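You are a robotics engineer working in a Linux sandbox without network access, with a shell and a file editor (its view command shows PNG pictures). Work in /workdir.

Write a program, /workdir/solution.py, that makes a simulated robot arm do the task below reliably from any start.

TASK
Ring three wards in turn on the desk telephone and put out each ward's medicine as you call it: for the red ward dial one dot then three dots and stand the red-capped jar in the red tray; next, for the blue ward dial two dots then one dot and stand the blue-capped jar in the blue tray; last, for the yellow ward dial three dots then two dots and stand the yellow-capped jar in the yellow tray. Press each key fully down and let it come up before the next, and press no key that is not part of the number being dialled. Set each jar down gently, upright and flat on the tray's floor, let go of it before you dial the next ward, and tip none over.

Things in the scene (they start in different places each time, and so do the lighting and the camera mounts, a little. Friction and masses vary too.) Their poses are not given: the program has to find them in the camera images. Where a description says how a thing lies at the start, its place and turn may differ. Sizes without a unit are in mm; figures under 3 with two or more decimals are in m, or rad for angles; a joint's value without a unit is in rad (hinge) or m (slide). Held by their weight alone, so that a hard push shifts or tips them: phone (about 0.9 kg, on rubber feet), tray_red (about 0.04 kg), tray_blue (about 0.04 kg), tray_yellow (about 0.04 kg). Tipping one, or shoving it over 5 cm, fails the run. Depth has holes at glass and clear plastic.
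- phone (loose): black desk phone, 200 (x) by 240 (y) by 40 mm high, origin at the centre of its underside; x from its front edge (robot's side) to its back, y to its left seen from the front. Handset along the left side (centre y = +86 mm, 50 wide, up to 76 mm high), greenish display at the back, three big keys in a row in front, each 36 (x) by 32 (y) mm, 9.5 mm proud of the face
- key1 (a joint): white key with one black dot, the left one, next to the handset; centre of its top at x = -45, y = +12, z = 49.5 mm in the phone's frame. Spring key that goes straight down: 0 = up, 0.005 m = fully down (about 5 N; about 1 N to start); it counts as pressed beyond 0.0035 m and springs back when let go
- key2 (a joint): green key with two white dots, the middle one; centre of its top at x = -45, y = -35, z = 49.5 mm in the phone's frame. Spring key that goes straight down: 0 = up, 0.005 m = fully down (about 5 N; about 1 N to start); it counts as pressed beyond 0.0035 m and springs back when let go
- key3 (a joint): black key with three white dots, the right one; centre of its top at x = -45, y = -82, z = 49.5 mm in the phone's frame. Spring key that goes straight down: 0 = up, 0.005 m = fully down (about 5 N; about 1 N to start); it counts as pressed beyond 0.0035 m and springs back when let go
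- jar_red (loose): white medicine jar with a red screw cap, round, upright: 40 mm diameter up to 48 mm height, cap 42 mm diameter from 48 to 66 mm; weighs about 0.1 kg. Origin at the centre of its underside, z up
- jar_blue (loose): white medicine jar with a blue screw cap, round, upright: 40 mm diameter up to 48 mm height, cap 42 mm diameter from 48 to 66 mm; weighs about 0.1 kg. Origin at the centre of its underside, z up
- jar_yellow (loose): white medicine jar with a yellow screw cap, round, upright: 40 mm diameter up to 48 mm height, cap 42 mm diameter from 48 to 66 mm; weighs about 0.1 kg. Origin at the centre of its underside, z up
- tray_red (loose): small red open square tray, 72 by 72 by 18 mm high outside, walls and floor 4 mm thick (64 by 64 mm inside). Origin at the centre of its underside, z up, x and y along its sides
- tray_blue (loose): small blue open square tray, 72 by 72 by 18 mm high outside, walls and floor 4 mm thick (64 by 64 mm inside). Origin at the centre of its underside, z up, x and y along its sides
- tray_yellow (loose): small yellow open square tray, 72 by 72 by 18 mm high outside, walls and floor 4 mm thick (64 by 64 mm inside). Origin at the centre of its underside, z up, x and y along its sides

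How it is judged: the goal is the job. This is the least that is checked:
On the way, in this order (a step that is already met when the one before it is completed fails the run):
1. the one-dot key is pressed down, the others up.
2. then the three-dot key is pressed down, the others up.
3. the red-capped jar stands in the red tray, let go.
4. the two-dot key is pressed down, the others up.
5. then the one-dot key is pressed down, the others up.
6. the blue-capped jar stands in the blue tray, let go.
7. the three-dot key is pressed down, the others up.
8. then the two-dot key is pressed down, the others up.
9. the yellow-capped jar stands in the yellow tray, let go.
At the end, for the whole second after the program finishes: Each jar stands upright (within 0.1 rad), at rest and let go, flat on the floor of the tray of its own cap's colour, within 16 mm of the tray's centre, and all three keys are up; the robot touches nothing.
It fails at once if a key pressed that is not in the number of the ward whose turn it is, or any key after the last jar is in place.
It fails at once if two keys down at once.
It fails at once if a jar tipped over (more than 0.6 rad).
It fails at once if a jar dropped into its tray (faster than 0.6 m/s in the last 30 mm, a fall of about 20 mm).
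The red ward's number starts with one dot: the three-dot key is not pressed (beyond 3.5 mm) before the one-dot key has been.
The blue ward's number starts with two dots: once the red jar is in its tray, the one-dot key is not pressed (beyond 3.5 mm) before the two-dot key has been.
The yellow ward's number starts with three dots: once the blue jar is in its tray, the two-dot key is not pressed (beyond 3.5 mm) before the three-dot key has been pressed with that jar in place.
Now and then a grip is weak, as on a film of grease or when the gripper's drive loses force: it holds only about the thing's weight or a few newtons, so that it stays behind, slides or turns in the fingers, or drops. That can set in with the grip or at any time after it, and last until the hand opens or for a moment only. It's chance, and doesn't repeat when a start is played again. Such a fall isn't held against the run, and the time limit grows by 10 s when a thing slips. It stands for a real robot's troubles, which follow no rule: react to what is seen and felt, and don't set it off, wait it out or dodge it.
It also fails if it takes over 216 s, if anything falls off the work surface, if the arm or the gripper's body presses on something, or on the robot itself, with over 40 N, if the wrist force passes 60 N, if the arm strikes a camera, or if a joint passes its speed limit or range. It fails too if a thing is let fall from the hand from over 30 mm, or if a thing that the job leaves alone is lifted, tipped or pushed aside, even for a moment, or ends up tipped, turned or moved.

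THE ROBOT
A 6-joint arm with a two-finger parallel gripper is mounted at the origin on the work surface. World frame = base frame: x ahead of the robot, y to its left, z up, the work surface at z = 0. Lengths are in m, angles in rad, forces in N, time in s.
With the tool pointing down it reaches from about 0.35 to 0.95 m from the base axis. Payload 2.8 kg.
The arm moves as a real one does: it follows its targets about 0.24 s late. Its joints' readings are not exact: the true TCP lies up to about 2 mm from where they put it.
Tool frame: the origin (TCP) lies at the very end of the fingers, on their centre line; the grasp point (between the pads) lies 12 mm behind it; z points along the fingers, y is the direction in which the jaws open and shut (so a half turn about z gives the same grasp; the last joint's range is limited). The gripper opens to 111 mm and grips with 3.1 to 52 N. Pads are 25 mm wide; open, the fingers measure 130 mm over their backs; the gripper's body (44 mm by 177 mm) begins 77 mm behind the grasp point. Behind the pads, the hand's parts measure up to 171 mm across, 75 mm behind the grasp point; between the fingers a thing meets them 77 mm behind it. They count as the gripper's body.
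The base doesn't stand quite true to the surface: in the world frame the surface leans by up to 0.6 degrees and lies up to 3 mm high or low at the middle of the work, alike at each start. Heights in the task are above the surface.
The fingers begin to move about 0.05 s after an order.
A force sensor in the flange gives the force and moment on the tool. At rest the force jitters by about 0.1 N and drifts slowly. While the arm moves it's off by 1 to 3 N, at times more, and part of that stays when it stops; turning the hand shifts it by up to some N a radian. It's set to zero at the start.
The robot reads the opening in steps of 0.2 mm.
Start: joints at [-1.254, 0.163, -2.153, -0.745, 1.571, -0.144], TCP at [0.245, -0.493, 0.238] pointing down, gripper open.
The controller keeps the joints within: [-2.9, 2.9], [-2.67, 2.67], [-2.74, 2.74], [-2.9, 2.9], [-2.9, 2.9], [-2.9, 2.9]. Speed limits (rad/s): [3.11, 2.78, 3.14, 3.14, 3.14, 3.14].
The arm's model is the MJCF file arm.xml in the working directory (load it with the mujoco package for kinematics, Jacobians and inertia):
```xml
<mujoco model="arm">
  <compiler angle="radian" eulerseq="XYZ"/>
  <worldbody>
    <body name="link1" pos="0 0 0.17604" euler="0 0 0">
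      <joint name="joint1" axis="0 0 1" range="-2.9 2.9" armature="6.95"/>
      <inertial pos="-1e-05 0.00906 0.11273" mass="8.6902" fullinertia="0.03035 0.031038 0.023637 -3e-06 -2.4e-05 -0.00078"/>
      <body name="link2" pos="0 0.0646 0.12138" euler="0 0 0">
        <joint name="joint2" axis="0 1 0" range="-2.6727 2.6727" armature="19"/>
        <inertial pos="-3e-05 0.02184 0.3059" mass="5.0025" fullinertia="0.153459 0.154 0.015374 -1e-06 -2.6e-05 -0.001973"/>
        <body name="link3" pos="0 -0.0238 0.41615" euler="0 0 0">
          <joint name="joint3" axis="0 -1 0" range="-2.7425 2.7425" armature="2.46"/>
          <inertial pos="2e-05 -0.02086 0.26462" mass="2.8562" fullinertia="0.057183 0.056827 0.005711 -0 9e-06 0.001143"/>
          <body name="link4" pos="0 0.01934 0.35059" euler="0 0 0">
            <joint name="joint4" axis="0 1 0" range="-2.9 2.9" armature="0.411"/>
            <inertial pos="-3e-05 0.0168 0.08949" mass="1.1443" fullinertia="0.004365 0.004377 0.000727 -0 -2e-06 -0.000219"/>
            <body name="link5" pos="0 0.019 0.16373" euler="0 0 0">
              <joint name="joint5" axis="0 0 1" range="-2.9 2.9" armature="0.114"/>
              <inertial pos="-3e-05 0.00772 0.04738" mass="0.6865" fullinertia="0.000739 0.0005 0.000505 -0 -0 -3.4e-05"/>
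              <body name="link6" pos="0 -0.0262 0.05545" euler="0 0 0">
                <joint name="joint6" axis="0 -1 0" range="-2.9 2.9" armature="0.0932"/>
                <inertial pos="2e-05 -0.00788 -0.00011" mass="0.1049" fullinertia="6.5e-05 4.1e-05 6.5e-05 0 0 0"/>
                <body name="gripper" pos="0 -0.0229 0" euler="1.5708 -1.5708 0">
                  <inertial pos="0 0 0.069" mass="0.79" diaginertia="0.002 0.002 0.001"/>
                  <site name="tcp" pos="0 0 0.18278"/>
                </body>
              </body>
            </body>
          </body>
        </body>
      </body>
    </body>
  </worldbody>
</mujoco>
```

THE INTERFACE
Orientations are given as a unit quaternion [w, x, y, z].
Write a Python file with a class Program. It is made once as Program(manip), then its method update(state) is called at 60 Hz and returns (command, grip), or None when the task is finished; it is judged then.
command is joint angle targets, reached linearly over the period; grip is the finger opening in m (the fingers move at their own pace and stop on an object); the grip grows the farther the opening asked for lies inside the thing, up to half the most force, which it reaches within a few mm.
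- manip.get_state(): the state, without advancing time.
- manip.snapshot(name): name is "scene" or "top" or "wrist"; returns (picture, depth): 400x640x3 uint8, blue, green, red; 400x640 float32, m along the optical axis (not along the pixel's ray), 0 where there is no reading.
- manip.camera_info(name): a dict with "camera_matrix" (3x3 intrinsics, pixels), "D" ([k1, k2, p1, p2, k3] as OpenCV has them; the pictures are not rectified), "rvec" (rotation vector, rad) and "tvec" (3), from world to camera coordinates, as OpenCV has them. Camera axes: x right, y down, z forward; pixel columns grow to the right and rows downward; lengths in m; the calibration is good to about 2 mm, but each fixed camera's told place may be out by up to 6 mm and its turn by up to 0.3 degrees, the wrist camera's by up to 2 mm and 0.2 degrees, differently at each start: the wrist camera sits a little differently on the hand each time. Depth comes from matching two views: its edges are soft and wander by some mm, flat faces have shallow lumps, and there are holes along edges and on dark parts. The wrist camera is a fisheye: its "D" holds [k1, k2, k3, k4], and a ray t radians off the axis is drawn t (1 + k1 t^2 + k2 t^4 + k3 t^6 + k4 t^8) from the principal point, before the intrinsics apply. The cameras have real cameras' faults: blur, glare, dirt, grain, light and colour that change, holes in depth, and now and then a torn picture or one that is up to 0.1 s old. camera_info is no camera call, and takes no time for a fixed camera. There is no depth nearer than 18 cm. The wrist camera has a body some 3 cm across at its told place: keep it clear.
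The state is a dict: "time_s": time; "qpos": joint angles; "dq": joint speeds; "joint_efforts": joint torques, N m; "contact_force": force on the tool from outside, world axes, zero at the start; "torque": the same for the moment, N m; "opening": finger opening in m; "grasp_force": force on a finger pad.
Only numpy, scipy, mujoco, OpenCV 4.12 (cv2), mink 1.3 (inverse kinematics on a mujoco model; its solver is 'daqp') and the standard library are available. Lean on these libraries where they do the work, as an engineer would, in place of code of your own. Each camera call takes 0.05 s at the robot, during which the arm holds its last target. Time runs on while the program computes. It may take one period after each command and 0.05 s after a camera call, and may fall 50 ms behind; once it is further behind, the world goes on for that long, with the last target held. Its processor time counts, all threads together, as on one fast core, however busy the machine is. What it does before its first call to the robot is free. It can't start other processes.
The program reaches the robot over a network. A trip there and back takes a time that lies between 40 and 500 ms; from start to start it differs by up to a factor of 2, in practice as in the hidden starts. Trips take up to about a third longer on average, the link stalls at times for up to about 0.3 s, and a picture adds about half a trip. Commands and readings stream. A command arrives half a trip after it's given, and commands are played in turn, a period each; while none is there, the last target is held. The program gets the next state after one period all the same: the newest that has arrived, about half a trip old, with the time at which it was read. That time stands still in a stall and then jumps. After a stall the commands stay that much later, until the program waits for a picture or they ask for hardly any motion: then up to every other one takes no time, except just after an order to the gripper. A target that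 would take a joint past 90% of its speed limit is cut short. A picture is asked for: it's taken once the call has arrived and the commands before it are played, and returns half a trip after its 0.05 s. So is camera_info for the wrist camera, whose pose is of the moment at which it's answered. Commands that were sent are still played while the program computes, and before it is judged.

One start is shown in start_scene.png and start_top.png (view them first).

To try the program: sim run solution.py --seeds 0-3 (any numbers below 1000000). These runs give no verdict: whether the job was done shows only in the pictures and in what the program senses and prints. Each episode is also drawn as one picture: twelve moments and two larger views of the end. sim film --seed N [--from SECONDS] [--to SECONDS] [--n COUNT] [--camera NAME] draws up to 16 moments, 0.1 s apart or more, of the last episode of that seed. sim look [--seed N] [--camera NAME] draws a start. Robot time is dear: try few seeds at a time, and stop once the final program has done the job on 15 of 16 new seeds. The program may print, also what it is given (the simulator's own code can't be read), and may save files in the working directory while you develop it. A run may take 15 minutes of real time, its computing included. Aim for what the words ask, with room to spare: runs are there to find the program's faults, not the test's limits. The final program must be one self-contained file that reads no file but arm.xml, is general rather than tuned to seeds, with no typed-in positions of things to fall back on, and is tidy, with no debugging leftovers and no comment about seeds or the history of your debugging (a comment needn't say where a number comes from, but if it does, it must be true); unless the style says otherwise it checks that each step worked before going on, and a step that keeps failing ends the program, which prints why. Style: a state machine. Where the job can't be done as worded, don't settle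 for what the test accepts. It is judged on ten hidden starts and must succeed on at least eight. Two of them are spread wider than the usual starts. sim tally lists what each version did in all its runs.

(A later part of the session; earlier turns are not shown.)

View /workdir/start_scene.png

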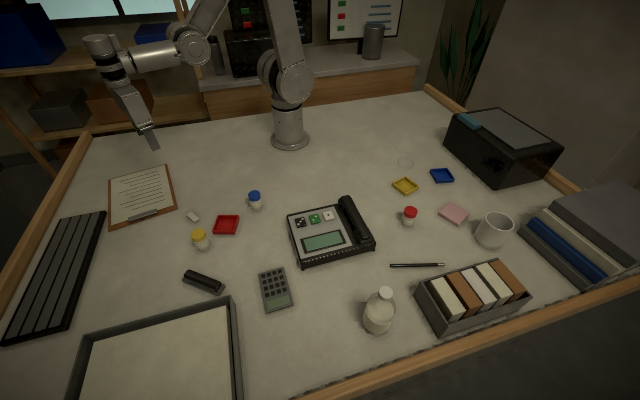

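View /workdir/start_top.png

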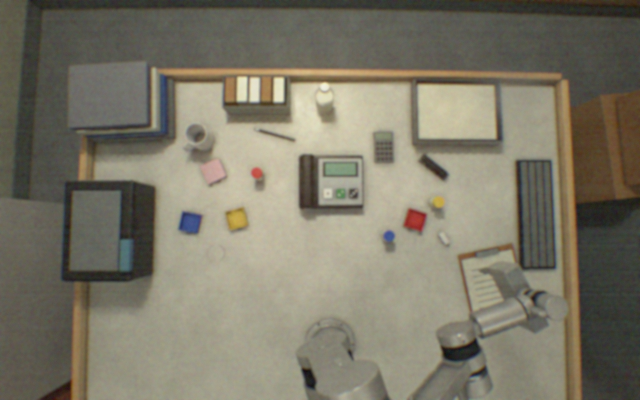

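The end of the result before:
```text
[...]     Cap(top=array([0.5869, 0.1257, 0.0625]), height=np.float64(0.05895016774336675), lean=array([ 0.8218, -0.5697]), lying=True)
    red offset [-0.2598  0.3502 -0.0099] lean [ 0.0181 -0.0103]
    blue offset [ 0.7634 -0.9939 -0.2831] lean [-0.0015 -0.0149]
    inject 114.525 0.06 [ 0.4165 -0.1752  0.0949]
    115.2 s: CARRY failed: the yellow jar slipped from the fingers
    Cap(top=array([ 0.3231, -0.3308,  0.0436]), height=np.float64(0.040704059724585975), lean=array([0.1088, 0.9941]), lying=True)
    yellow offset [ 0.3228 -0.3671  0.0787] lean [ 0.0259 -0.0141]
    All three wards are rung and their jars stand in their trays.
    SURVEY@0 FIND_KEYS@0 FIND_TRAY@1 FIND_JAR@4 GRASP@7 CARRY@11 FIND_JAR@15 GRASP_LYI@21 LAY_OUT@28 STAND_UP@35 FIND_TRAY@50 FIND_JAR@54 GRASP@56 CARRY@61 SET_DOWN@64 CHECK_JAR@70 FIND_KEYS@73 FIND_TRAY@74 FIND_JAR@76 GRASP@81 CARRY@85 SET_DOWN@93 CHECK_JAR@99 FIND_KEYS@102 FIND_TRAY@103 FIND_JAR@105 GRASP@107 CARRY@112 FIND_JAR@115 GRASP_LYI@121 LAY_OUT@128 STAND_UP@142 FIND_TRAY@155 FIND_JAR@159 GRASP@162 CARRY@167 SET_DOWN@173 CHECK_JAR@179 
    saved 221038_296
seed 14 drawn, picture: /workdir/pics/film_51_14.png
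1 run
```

```bash
cd /workdir; sim run solution.py --seeds 100-103; sim run solution.py --seeds 104-107
```

```text
seed 100: ran (151.17 s, 0.53 s of it while the program computed)
  peaks (forces smoothed over 0.04 s; joint_speed as a share of its limit): {'wrist_N': 19.08, 'joint_speed': 0.38}
  printed:
    The yellow jar has slid in the fingers: feeling all the way down.
    All three wards are rung and their jars stand in their trays.
seed 101: ran (135.62 s, 0.49 s of it while the program computed)
  peaks (forces smoothed over 0.04 s; joint_speed as a share of its limit): {'wrist_N': 18.41, 'joint_speed': 0.35}
  printed:
    All three wards are rung and their jars stand in their trays.
seed 102: ran (121.87 s, 0.51 s of it while the program computed)
  peaks (forces smoothed over 0.04 s; joint_speed as a share of its limit): {'wrist_N': 16.39, 'joint_speed': 0.31}
  printed:
    All three wards are rung and their jars stand in their trays.
seed 103: ran (123.31 s, 0.57 s of it while the program computed)
  peaks (forces smoothed over 0.04 s; joint_speed as a share of its limit): {'wrist_N': 19.36, 'joint_speed': 0.33}
  printed:
    All three wards are rung and their jars stand in their trays.
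seed 100 drawn, picture: /workdir/pics/film_55_100.png
seed 101 drawn, picture: /workdir/pics/film_55_101.png
seed 102 drawn, picture: /workdir/pics/film_55_102.png
seed 103 drawn, picture: /workdir/pics/film_55_103.png
4 run
seed 104: ran (136.71 s, 0.62 s of it while the program computed)
  peaks (forces smoothed over 0.04 s; joint_speed as a share of its limit): {'wrist_N': 16.04, 'joint_speed': 0.34}
  printed:
    All three wards are rung and their jars stand in their trays.
seed 105: ran (137.75 s, 0.43 s of it while the program computed)
  peaks (forces smoothed over 0.04 s; joint_speed as a share of its limit): {'wrist_N': 16.25, 'joint_speed': 0.32}
  printed:
    All three wards are rung and their jars stand in their trays.
seed 106: ran (137.53 s, 0.53 s of it while the program computed)
  peaks (forces smoothed over 0.04 s; joint_speed as a share of its limit): {'wrist_N': 22.78, 'joint_speed': 0.3}
  printed:
    All three wards are rung and their jars stand in their trays.
seed 107: ran (145.03 s, 0.46 s of it while the program computed)
  peaks (forces smoothed over 0.04 s; joint_speed as a share of its limit): {'wrist_N': 20.81, 'joint_speed': 0.35}
  printed:
    All three wards are rung and their jars stand in their trays.
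seed 104 drawn, picture: /workdir/pics/film_59_104.png
seed 105 drawn, picture: /workdir/pics/film_59_105.png
seed 106 drawn, picture: /workdir/pics/film_59_106.png
seed 107 drawn, picture: /workdir/pics/film_59_107.png
4 run
```

```bash
cd /workdir; cat > ends.py <<'E'
import cv2,glob,sys,numpy as np
ims=[cv2.imread(glob.glob(f'pics/film_*_{s}.png')[-1])[675:] for s in range(int(sys.argv[1]),int(sys.argv[1])+8)]
ims=[cv2.resize(i,None,fx=.8,fy=.8,interpolation=cv2.INTER_AREA) for i in ims]
cv2.imwrite('m.png',np.vstack([np.hstack(ims[i:i+2]) for i in range(0,8,2)]))
E
python3 ends.py 100; sim film --seed 101 --from 7 --to 22 --n 16 --camera wrist;  sim film --seed 100 --from 126 --to 148 --n 12 --camera wrist
```

View /workdir/m.png

View /workdir/pics/part_5_101.png

View /workdir/pics/part_6_100.png

```text
picture: /workdir/pics/part_5_101.png
picture: /workdir/pics/part_6_100.png
```

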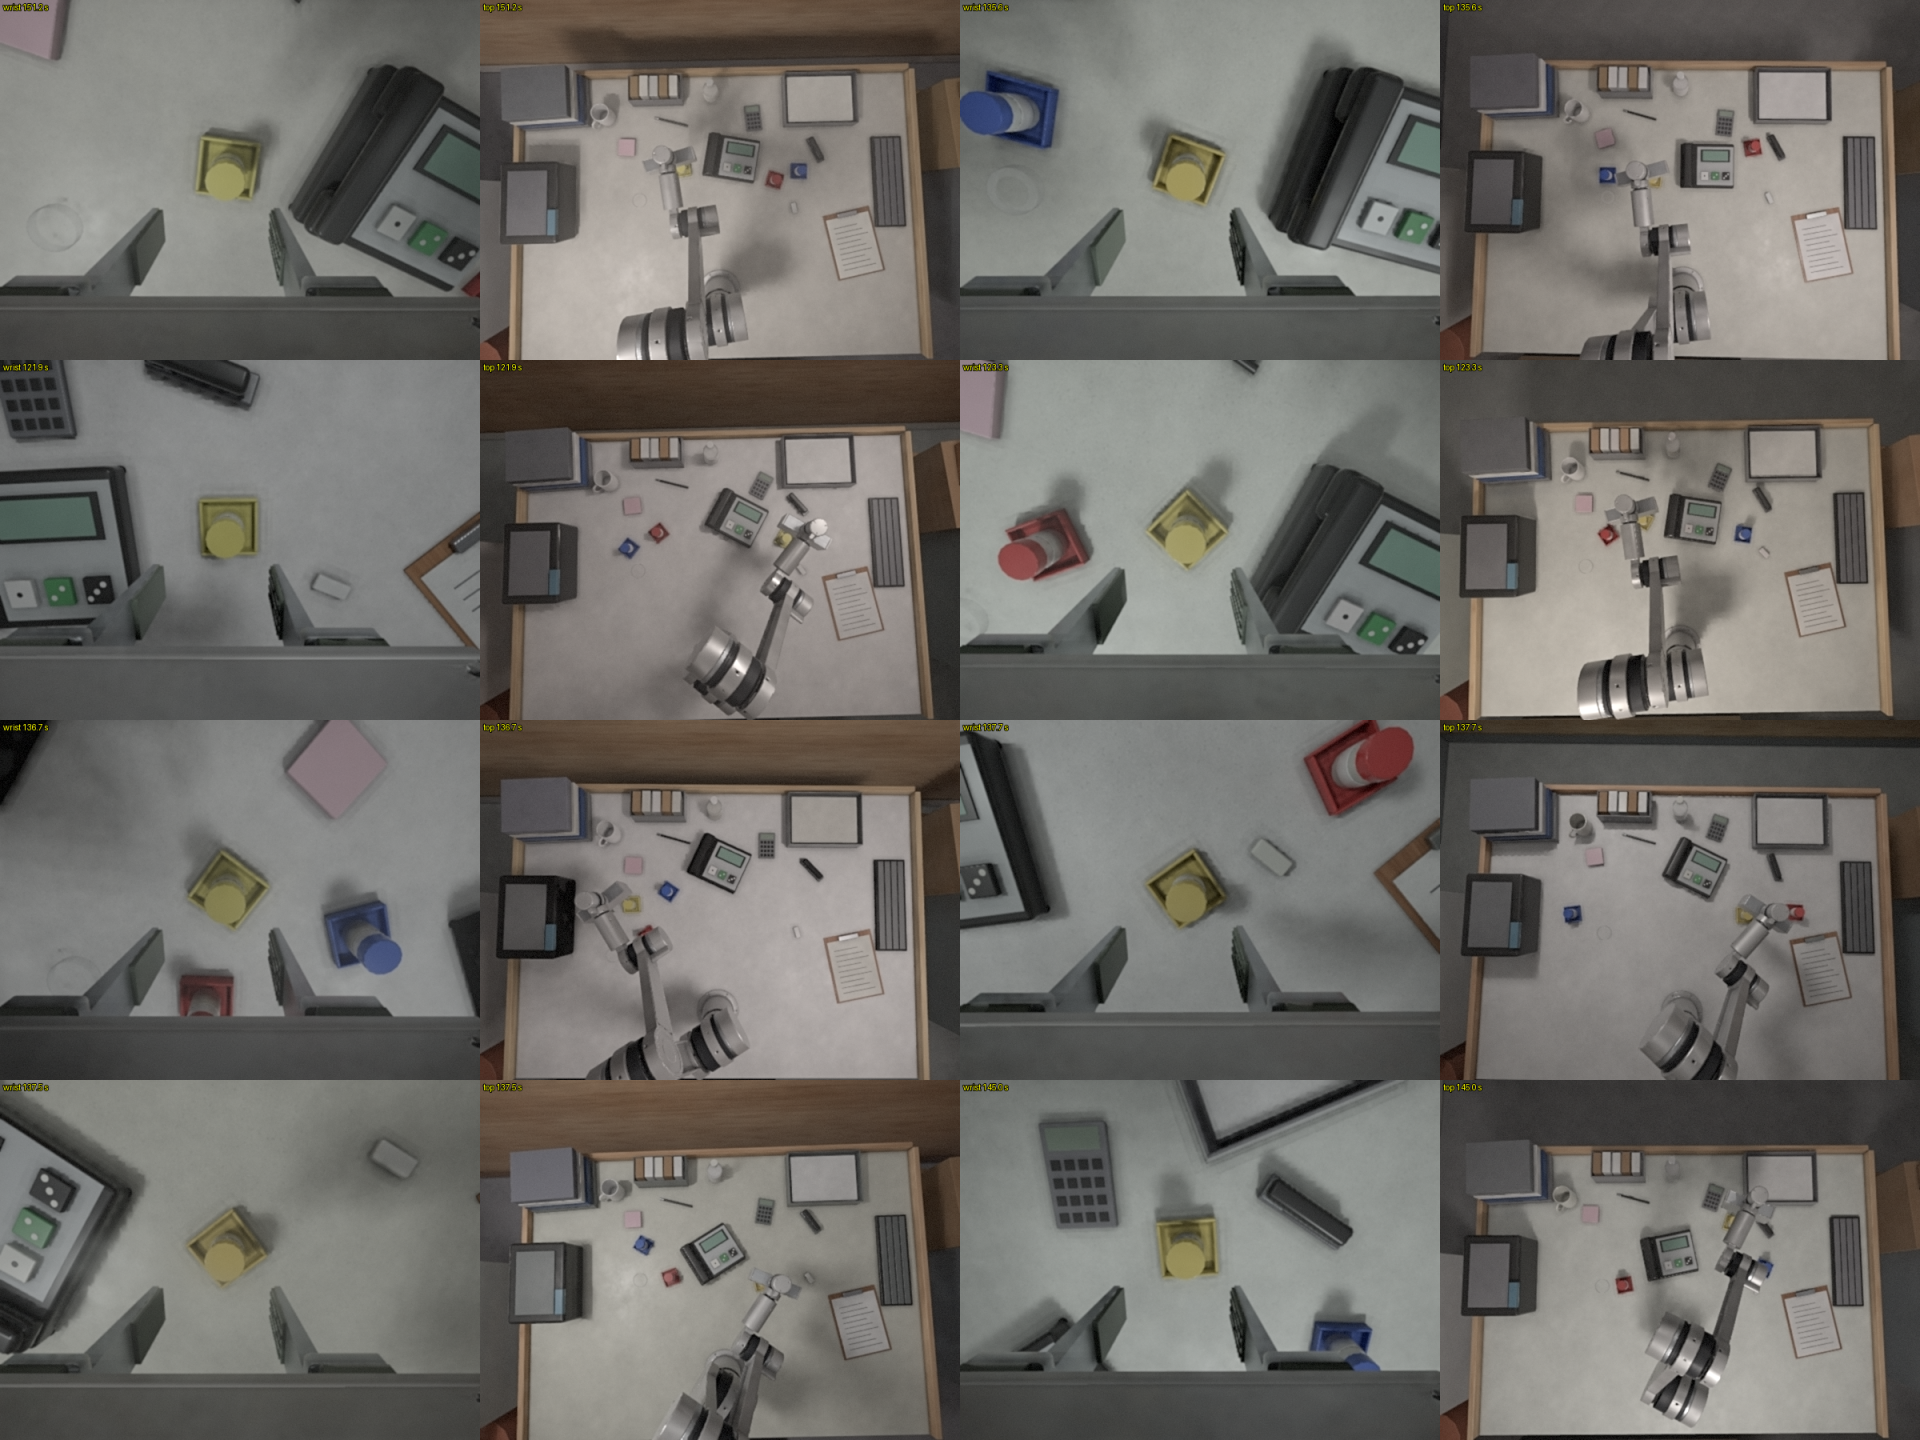

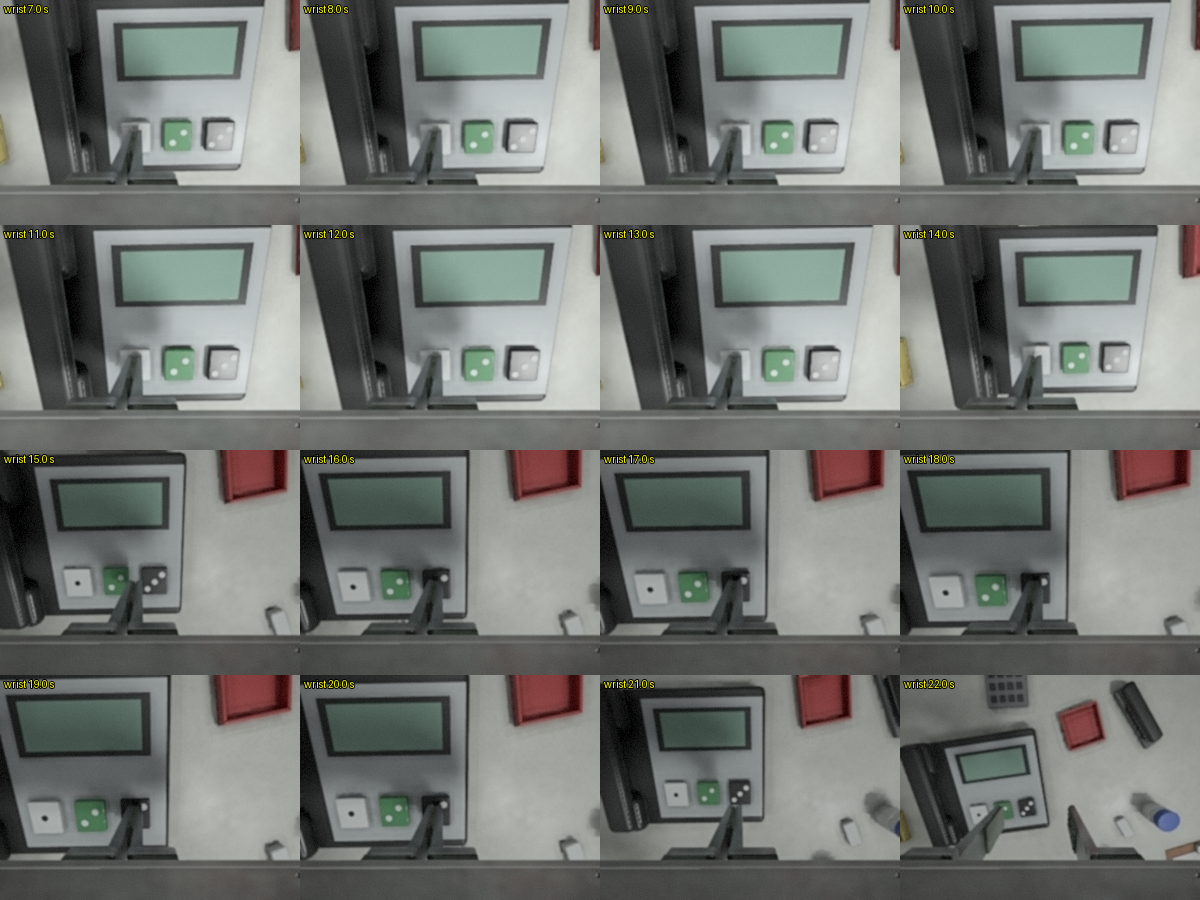

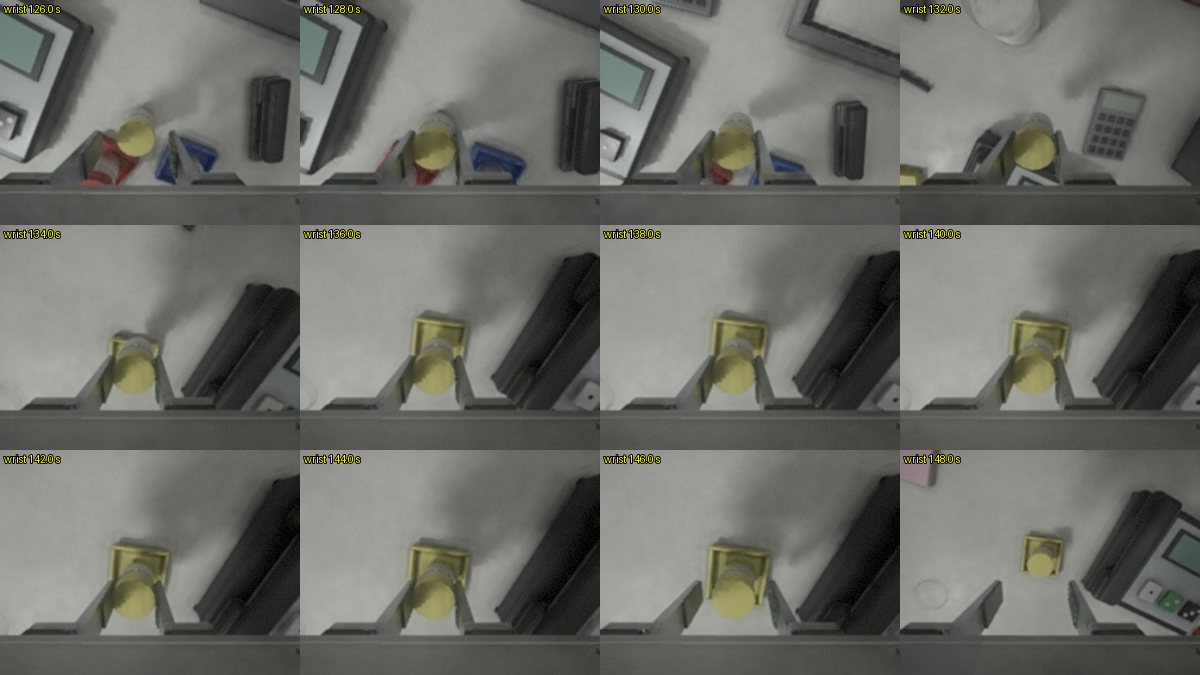

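```bash
cd /workdir; sim run solution.py --seeds 108-111 | grep -v drawn; sim run solution.py --seeds 112-115 | grep -v drawn; python3 ends.py 108
```

View /workdir/m.png

```text
seed 108: ran (134.7 s, 0.48 s of it while the program computed)
  peaks (forces smoothed over 0.04 s; joint_speed as a share of its limit): {'wrist_N': 19.0, 'joint_speed': 0.32}
  printed:
    All three wards are rung and their jars stand in their trays.
seed 109: ran (148.34 s, 0.59 s of it while the program computed)
  peaks (forces smoothed over 0.04 s; joint_speed as a share of its limit): {'wrist_N': 22.47, 'joint_speed': 0.39}
  printed:
    All three wards are rung and their jars stand in their trays.
seed 110: ran (127.05 s, 0.44 s of it while the program computed)
  peaks (forces smoothed over 0.04 s; joint_speed as a share of its limit): {'wrist_N': 18.52, 'joint_speed': 0.32}
  printed:
    All three wards are rung and their jars stand in their trays.
seed 111: ran (136.3 s, 0.52 s of it while the program computed)
  peaks (forces smoothed over 0.04 s; joint_speed as a share of its limit): {'wrist_N': 17.11, 'joint_speed': 0.32}
  printed:
    All three wards are rung and their jars stand in their trays.
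4 run
seed 112: ran (133.12 s, 0.72 s of it while the program computed)
  peaks (forces smoothed over 0.04 s; joint_speed as a share of its limit): {'wrist_N': 18.96, 'joint_speed': 0.33}
  printed:
    All three wards are rung and their jars stand in their trays.
seed 113: ran (142.38 s, 0.49 s of it while the program computed)
  peaks (forces smoothed over 0.04 s; joint_speed as a share of its limit): {'wrist_N': 19.41, 'joint_speed': 0.33}
  printed:
    The blue jar has slid in the fingers: feeling all the way down.
    All three wards are rung and their jars stand in their trays.
seed 114: ran (133.72 s, 0.66 s of it while the program computed)
  peaks (forces smoothed over 0.04 s; joint_speed as a share of its limit): {'wrist_N': 20.58, 'joint_speed': 0.38}
  printed:
    All three wards are rung and their jars stand in their trays.
seed 115: ran (136.91 s, 0.67 s of it while the program computed)
  peaks (forces smoothed over 0.04 s; joint_speed as a share of its limit): {'wrist_N': 16.63, 'joint_speed': 0.34}
  printed:
    The blue jar has slid in the fingers: feeling all the way down.
    All three wards are rung and their jars stand in their trays.
4 run
```

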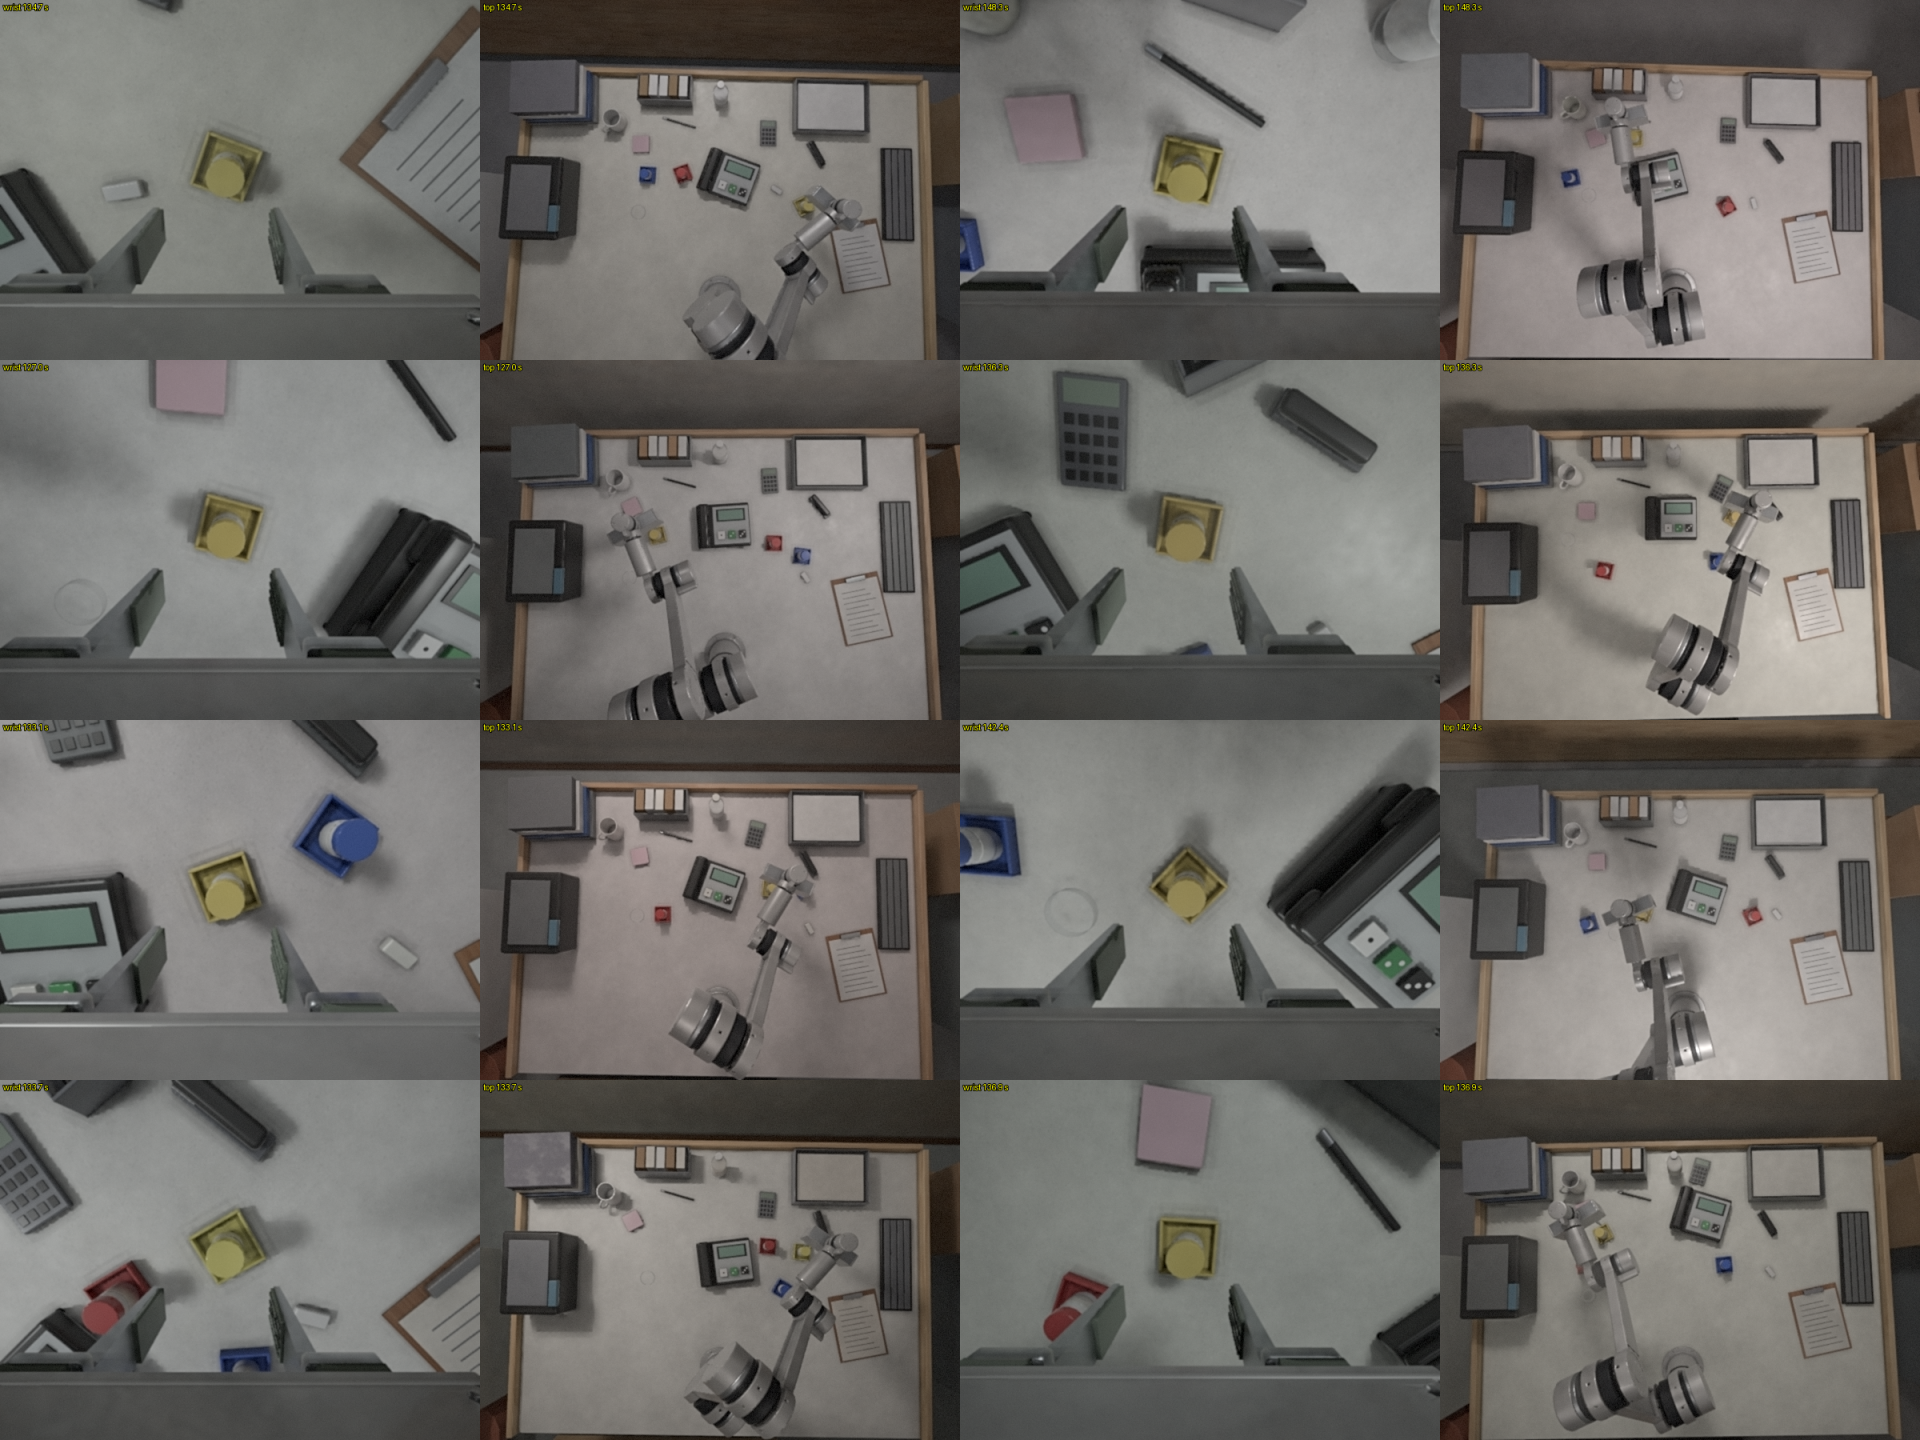

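```bash
cd /workdir; python3 - <<'E'
import cv2,glob,numpy as np
T=[]
for s in range(100,116):
    im=cv2.imread(glob.glob(f'pics/film_*_{s}.png')[-1]);a=im[:225,:300];b=im[450:675,900:1200]
    g=lambda x:cv2.cvtColor(x,cv2.COLOR_BGR2GRAY)
    T.append(cv2.resize(np.dstack([g(b),g(b),g(a)])[50:],None,fx=1.6,fy=1.6,interpolation=cv2.INTER_CUBIC))
cv2.imwrite('m.png',np.vstack([np.hstack(T[i:i+4]) for i in range(0,16,4)]))
import re
s=open('solution.py').read()
print([n for n in set(re.findall(r'^([A-Z_]{3,})\b|, ([A-Z_]{3,})\b',s,re.M)) for n in n if n and len(re.findall(r'\b'+n+r'\b',s))<2],[n for n in re.findall(r'def (\w+)',s) if len(re.findall(r'\b'+n+r'\b',s))<2], s.count('\n'))
E
awk 'length>100' solution.py; grep -niE 'seed|debug|pickle|open\(' solution.py; sim tally solution.py; rm -rf runs data probe*.py t[0-9].py k.py k2.py v0.py base.py dev.py tail.py inject.py ed.py st.py ends.py m2.png __pycache__; ls
```

View /workdir/m.png

```text
[] [] 925
versions 1-1: 1 runs
version 2, probe0.py: 12 runs, on seeds 2-13; peak wrist force 0 N, highest fall 0 mm, largest shift of a thing to be left alone 0 mm
version 3, probe1.py: 2 runs, on seeds 8,11; peak wrist force 1 N, highest fall 0 mm, largest shift of a thing to be left alone 0 mm
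version 4, dev.py: 1 runs, on seeds 2; peak wrist force 34 N, highest fall 0 mm, largest shift of a thing to be left alone 0 mm
version 5, dev.py: 4 runs, on seeds 3-6; peak wrist force 21 N, highest fall 0 mm, largest shift of a thing to be left alone 0 mm
version 6, probe2.py: 1 runs, on seeds 12; peak wrist force 32 N, highest fall 0 mm, largest shift of a thing to be left alone 0 mm
version 7, probe3.py: 1 runs, on seeds 12; peak wrist force 45 N, highest fall 0 mm, largest shift of a thing to be left alone 0 mm
version 8, probe0.py: 20 runs, on seeds 20-39; peak wrist force 0 N, highest fall 0 mm, largest shift of a thing to be left alone 0 mm
version 9, dev.py: 4 runs, on seeds 7-10; peak wrist force 21 N, highest fall 0 mm, largest shift of a thing to be left alone 0 mm
version 10, probe4.py: 2 runs, on seeds 1,13; peak wrist force 3 N, highest fall 27 mm, largest shift of a thing to be left alone 0 mm
version 11, probe4.py: 2 runs, on seeds 1,13; peak wrist force 24 N, highest fall 24 mm, largest shift of a thing to be left alone 10 mm
version 12, probe4.py: 1 runs, on seeds 14; peak wrist force 24 N, highest fall 29 mm, largest shift of a thing to be left alone 0 mm
version 13, solution.py as it stands: 16 runs, on seeds 100-115; peak wrist force 23 N, highest fall 0 mm, largest shift of a thing to be left alone 0 mm
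arm.xml
m.png
pics
solution.py
start_scene.png
start_top.png
```

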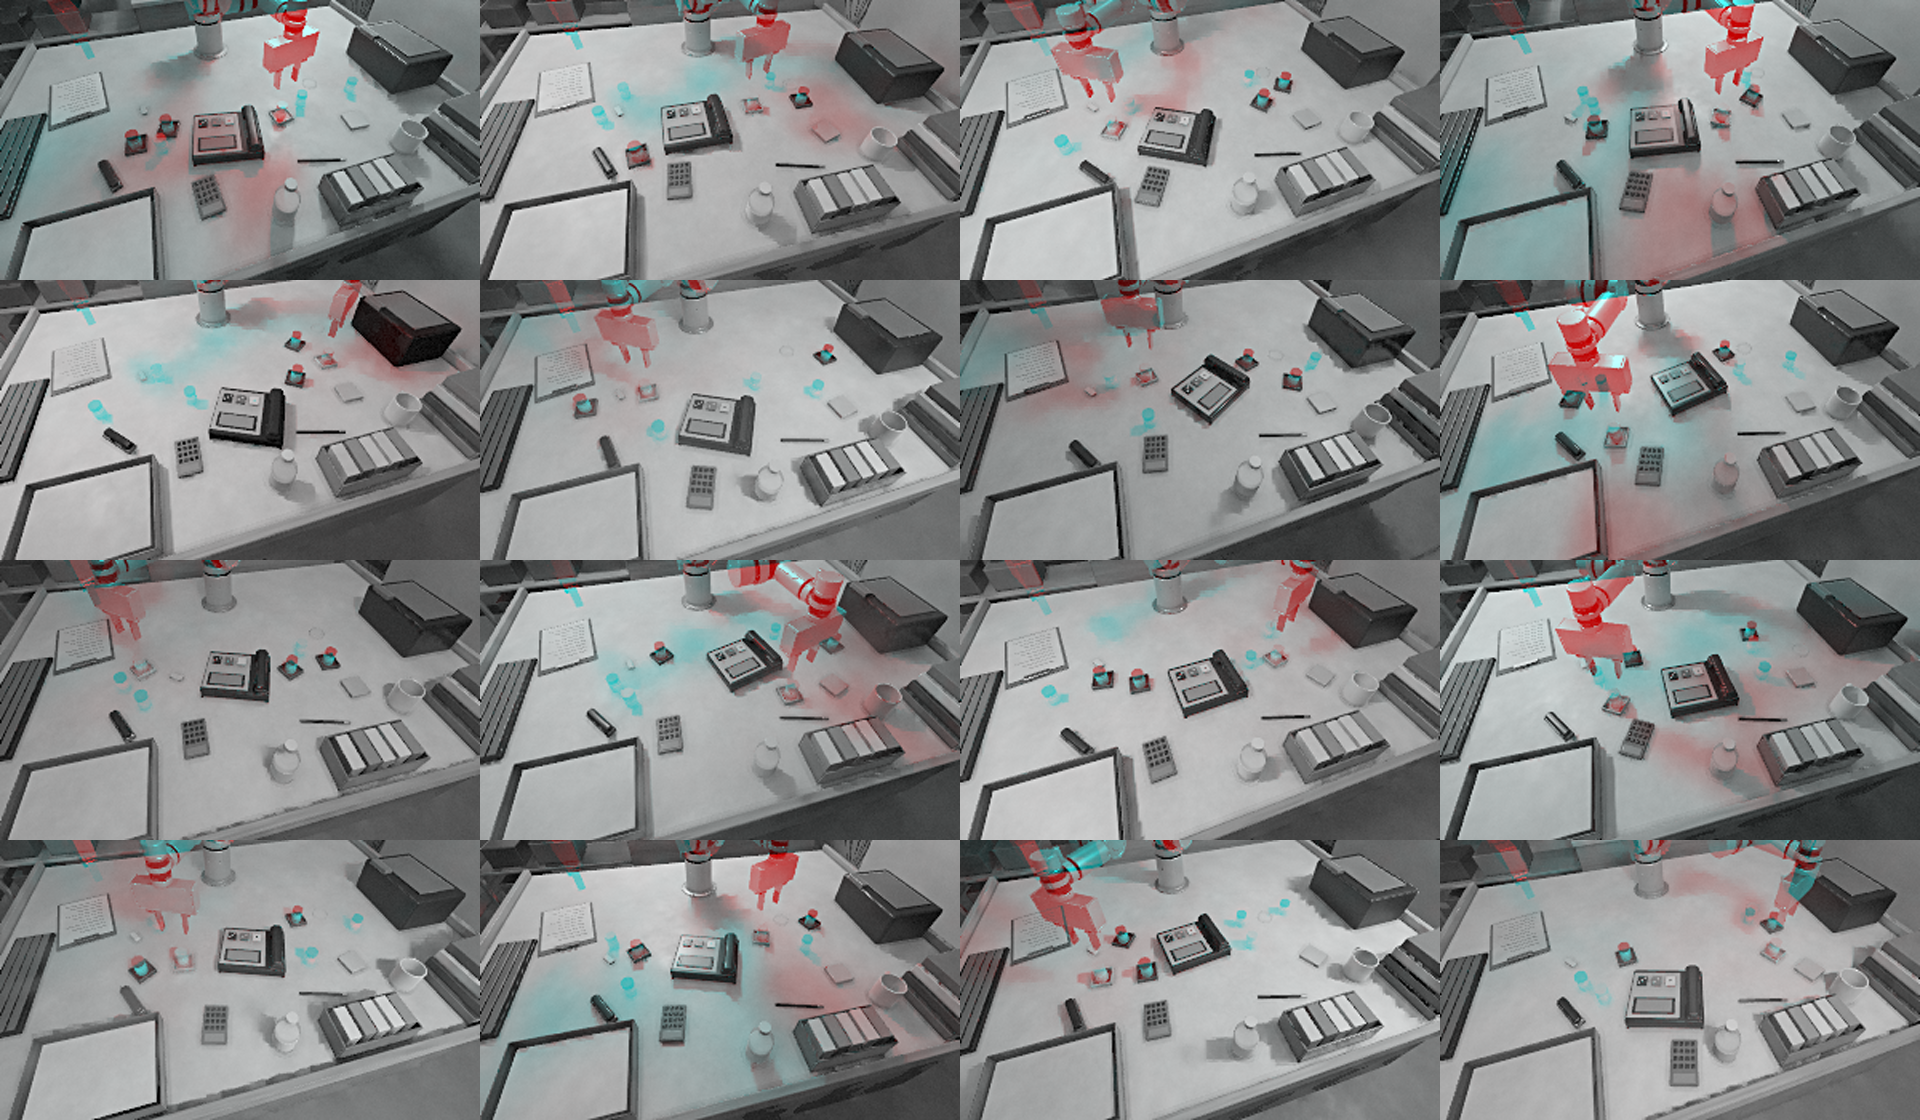

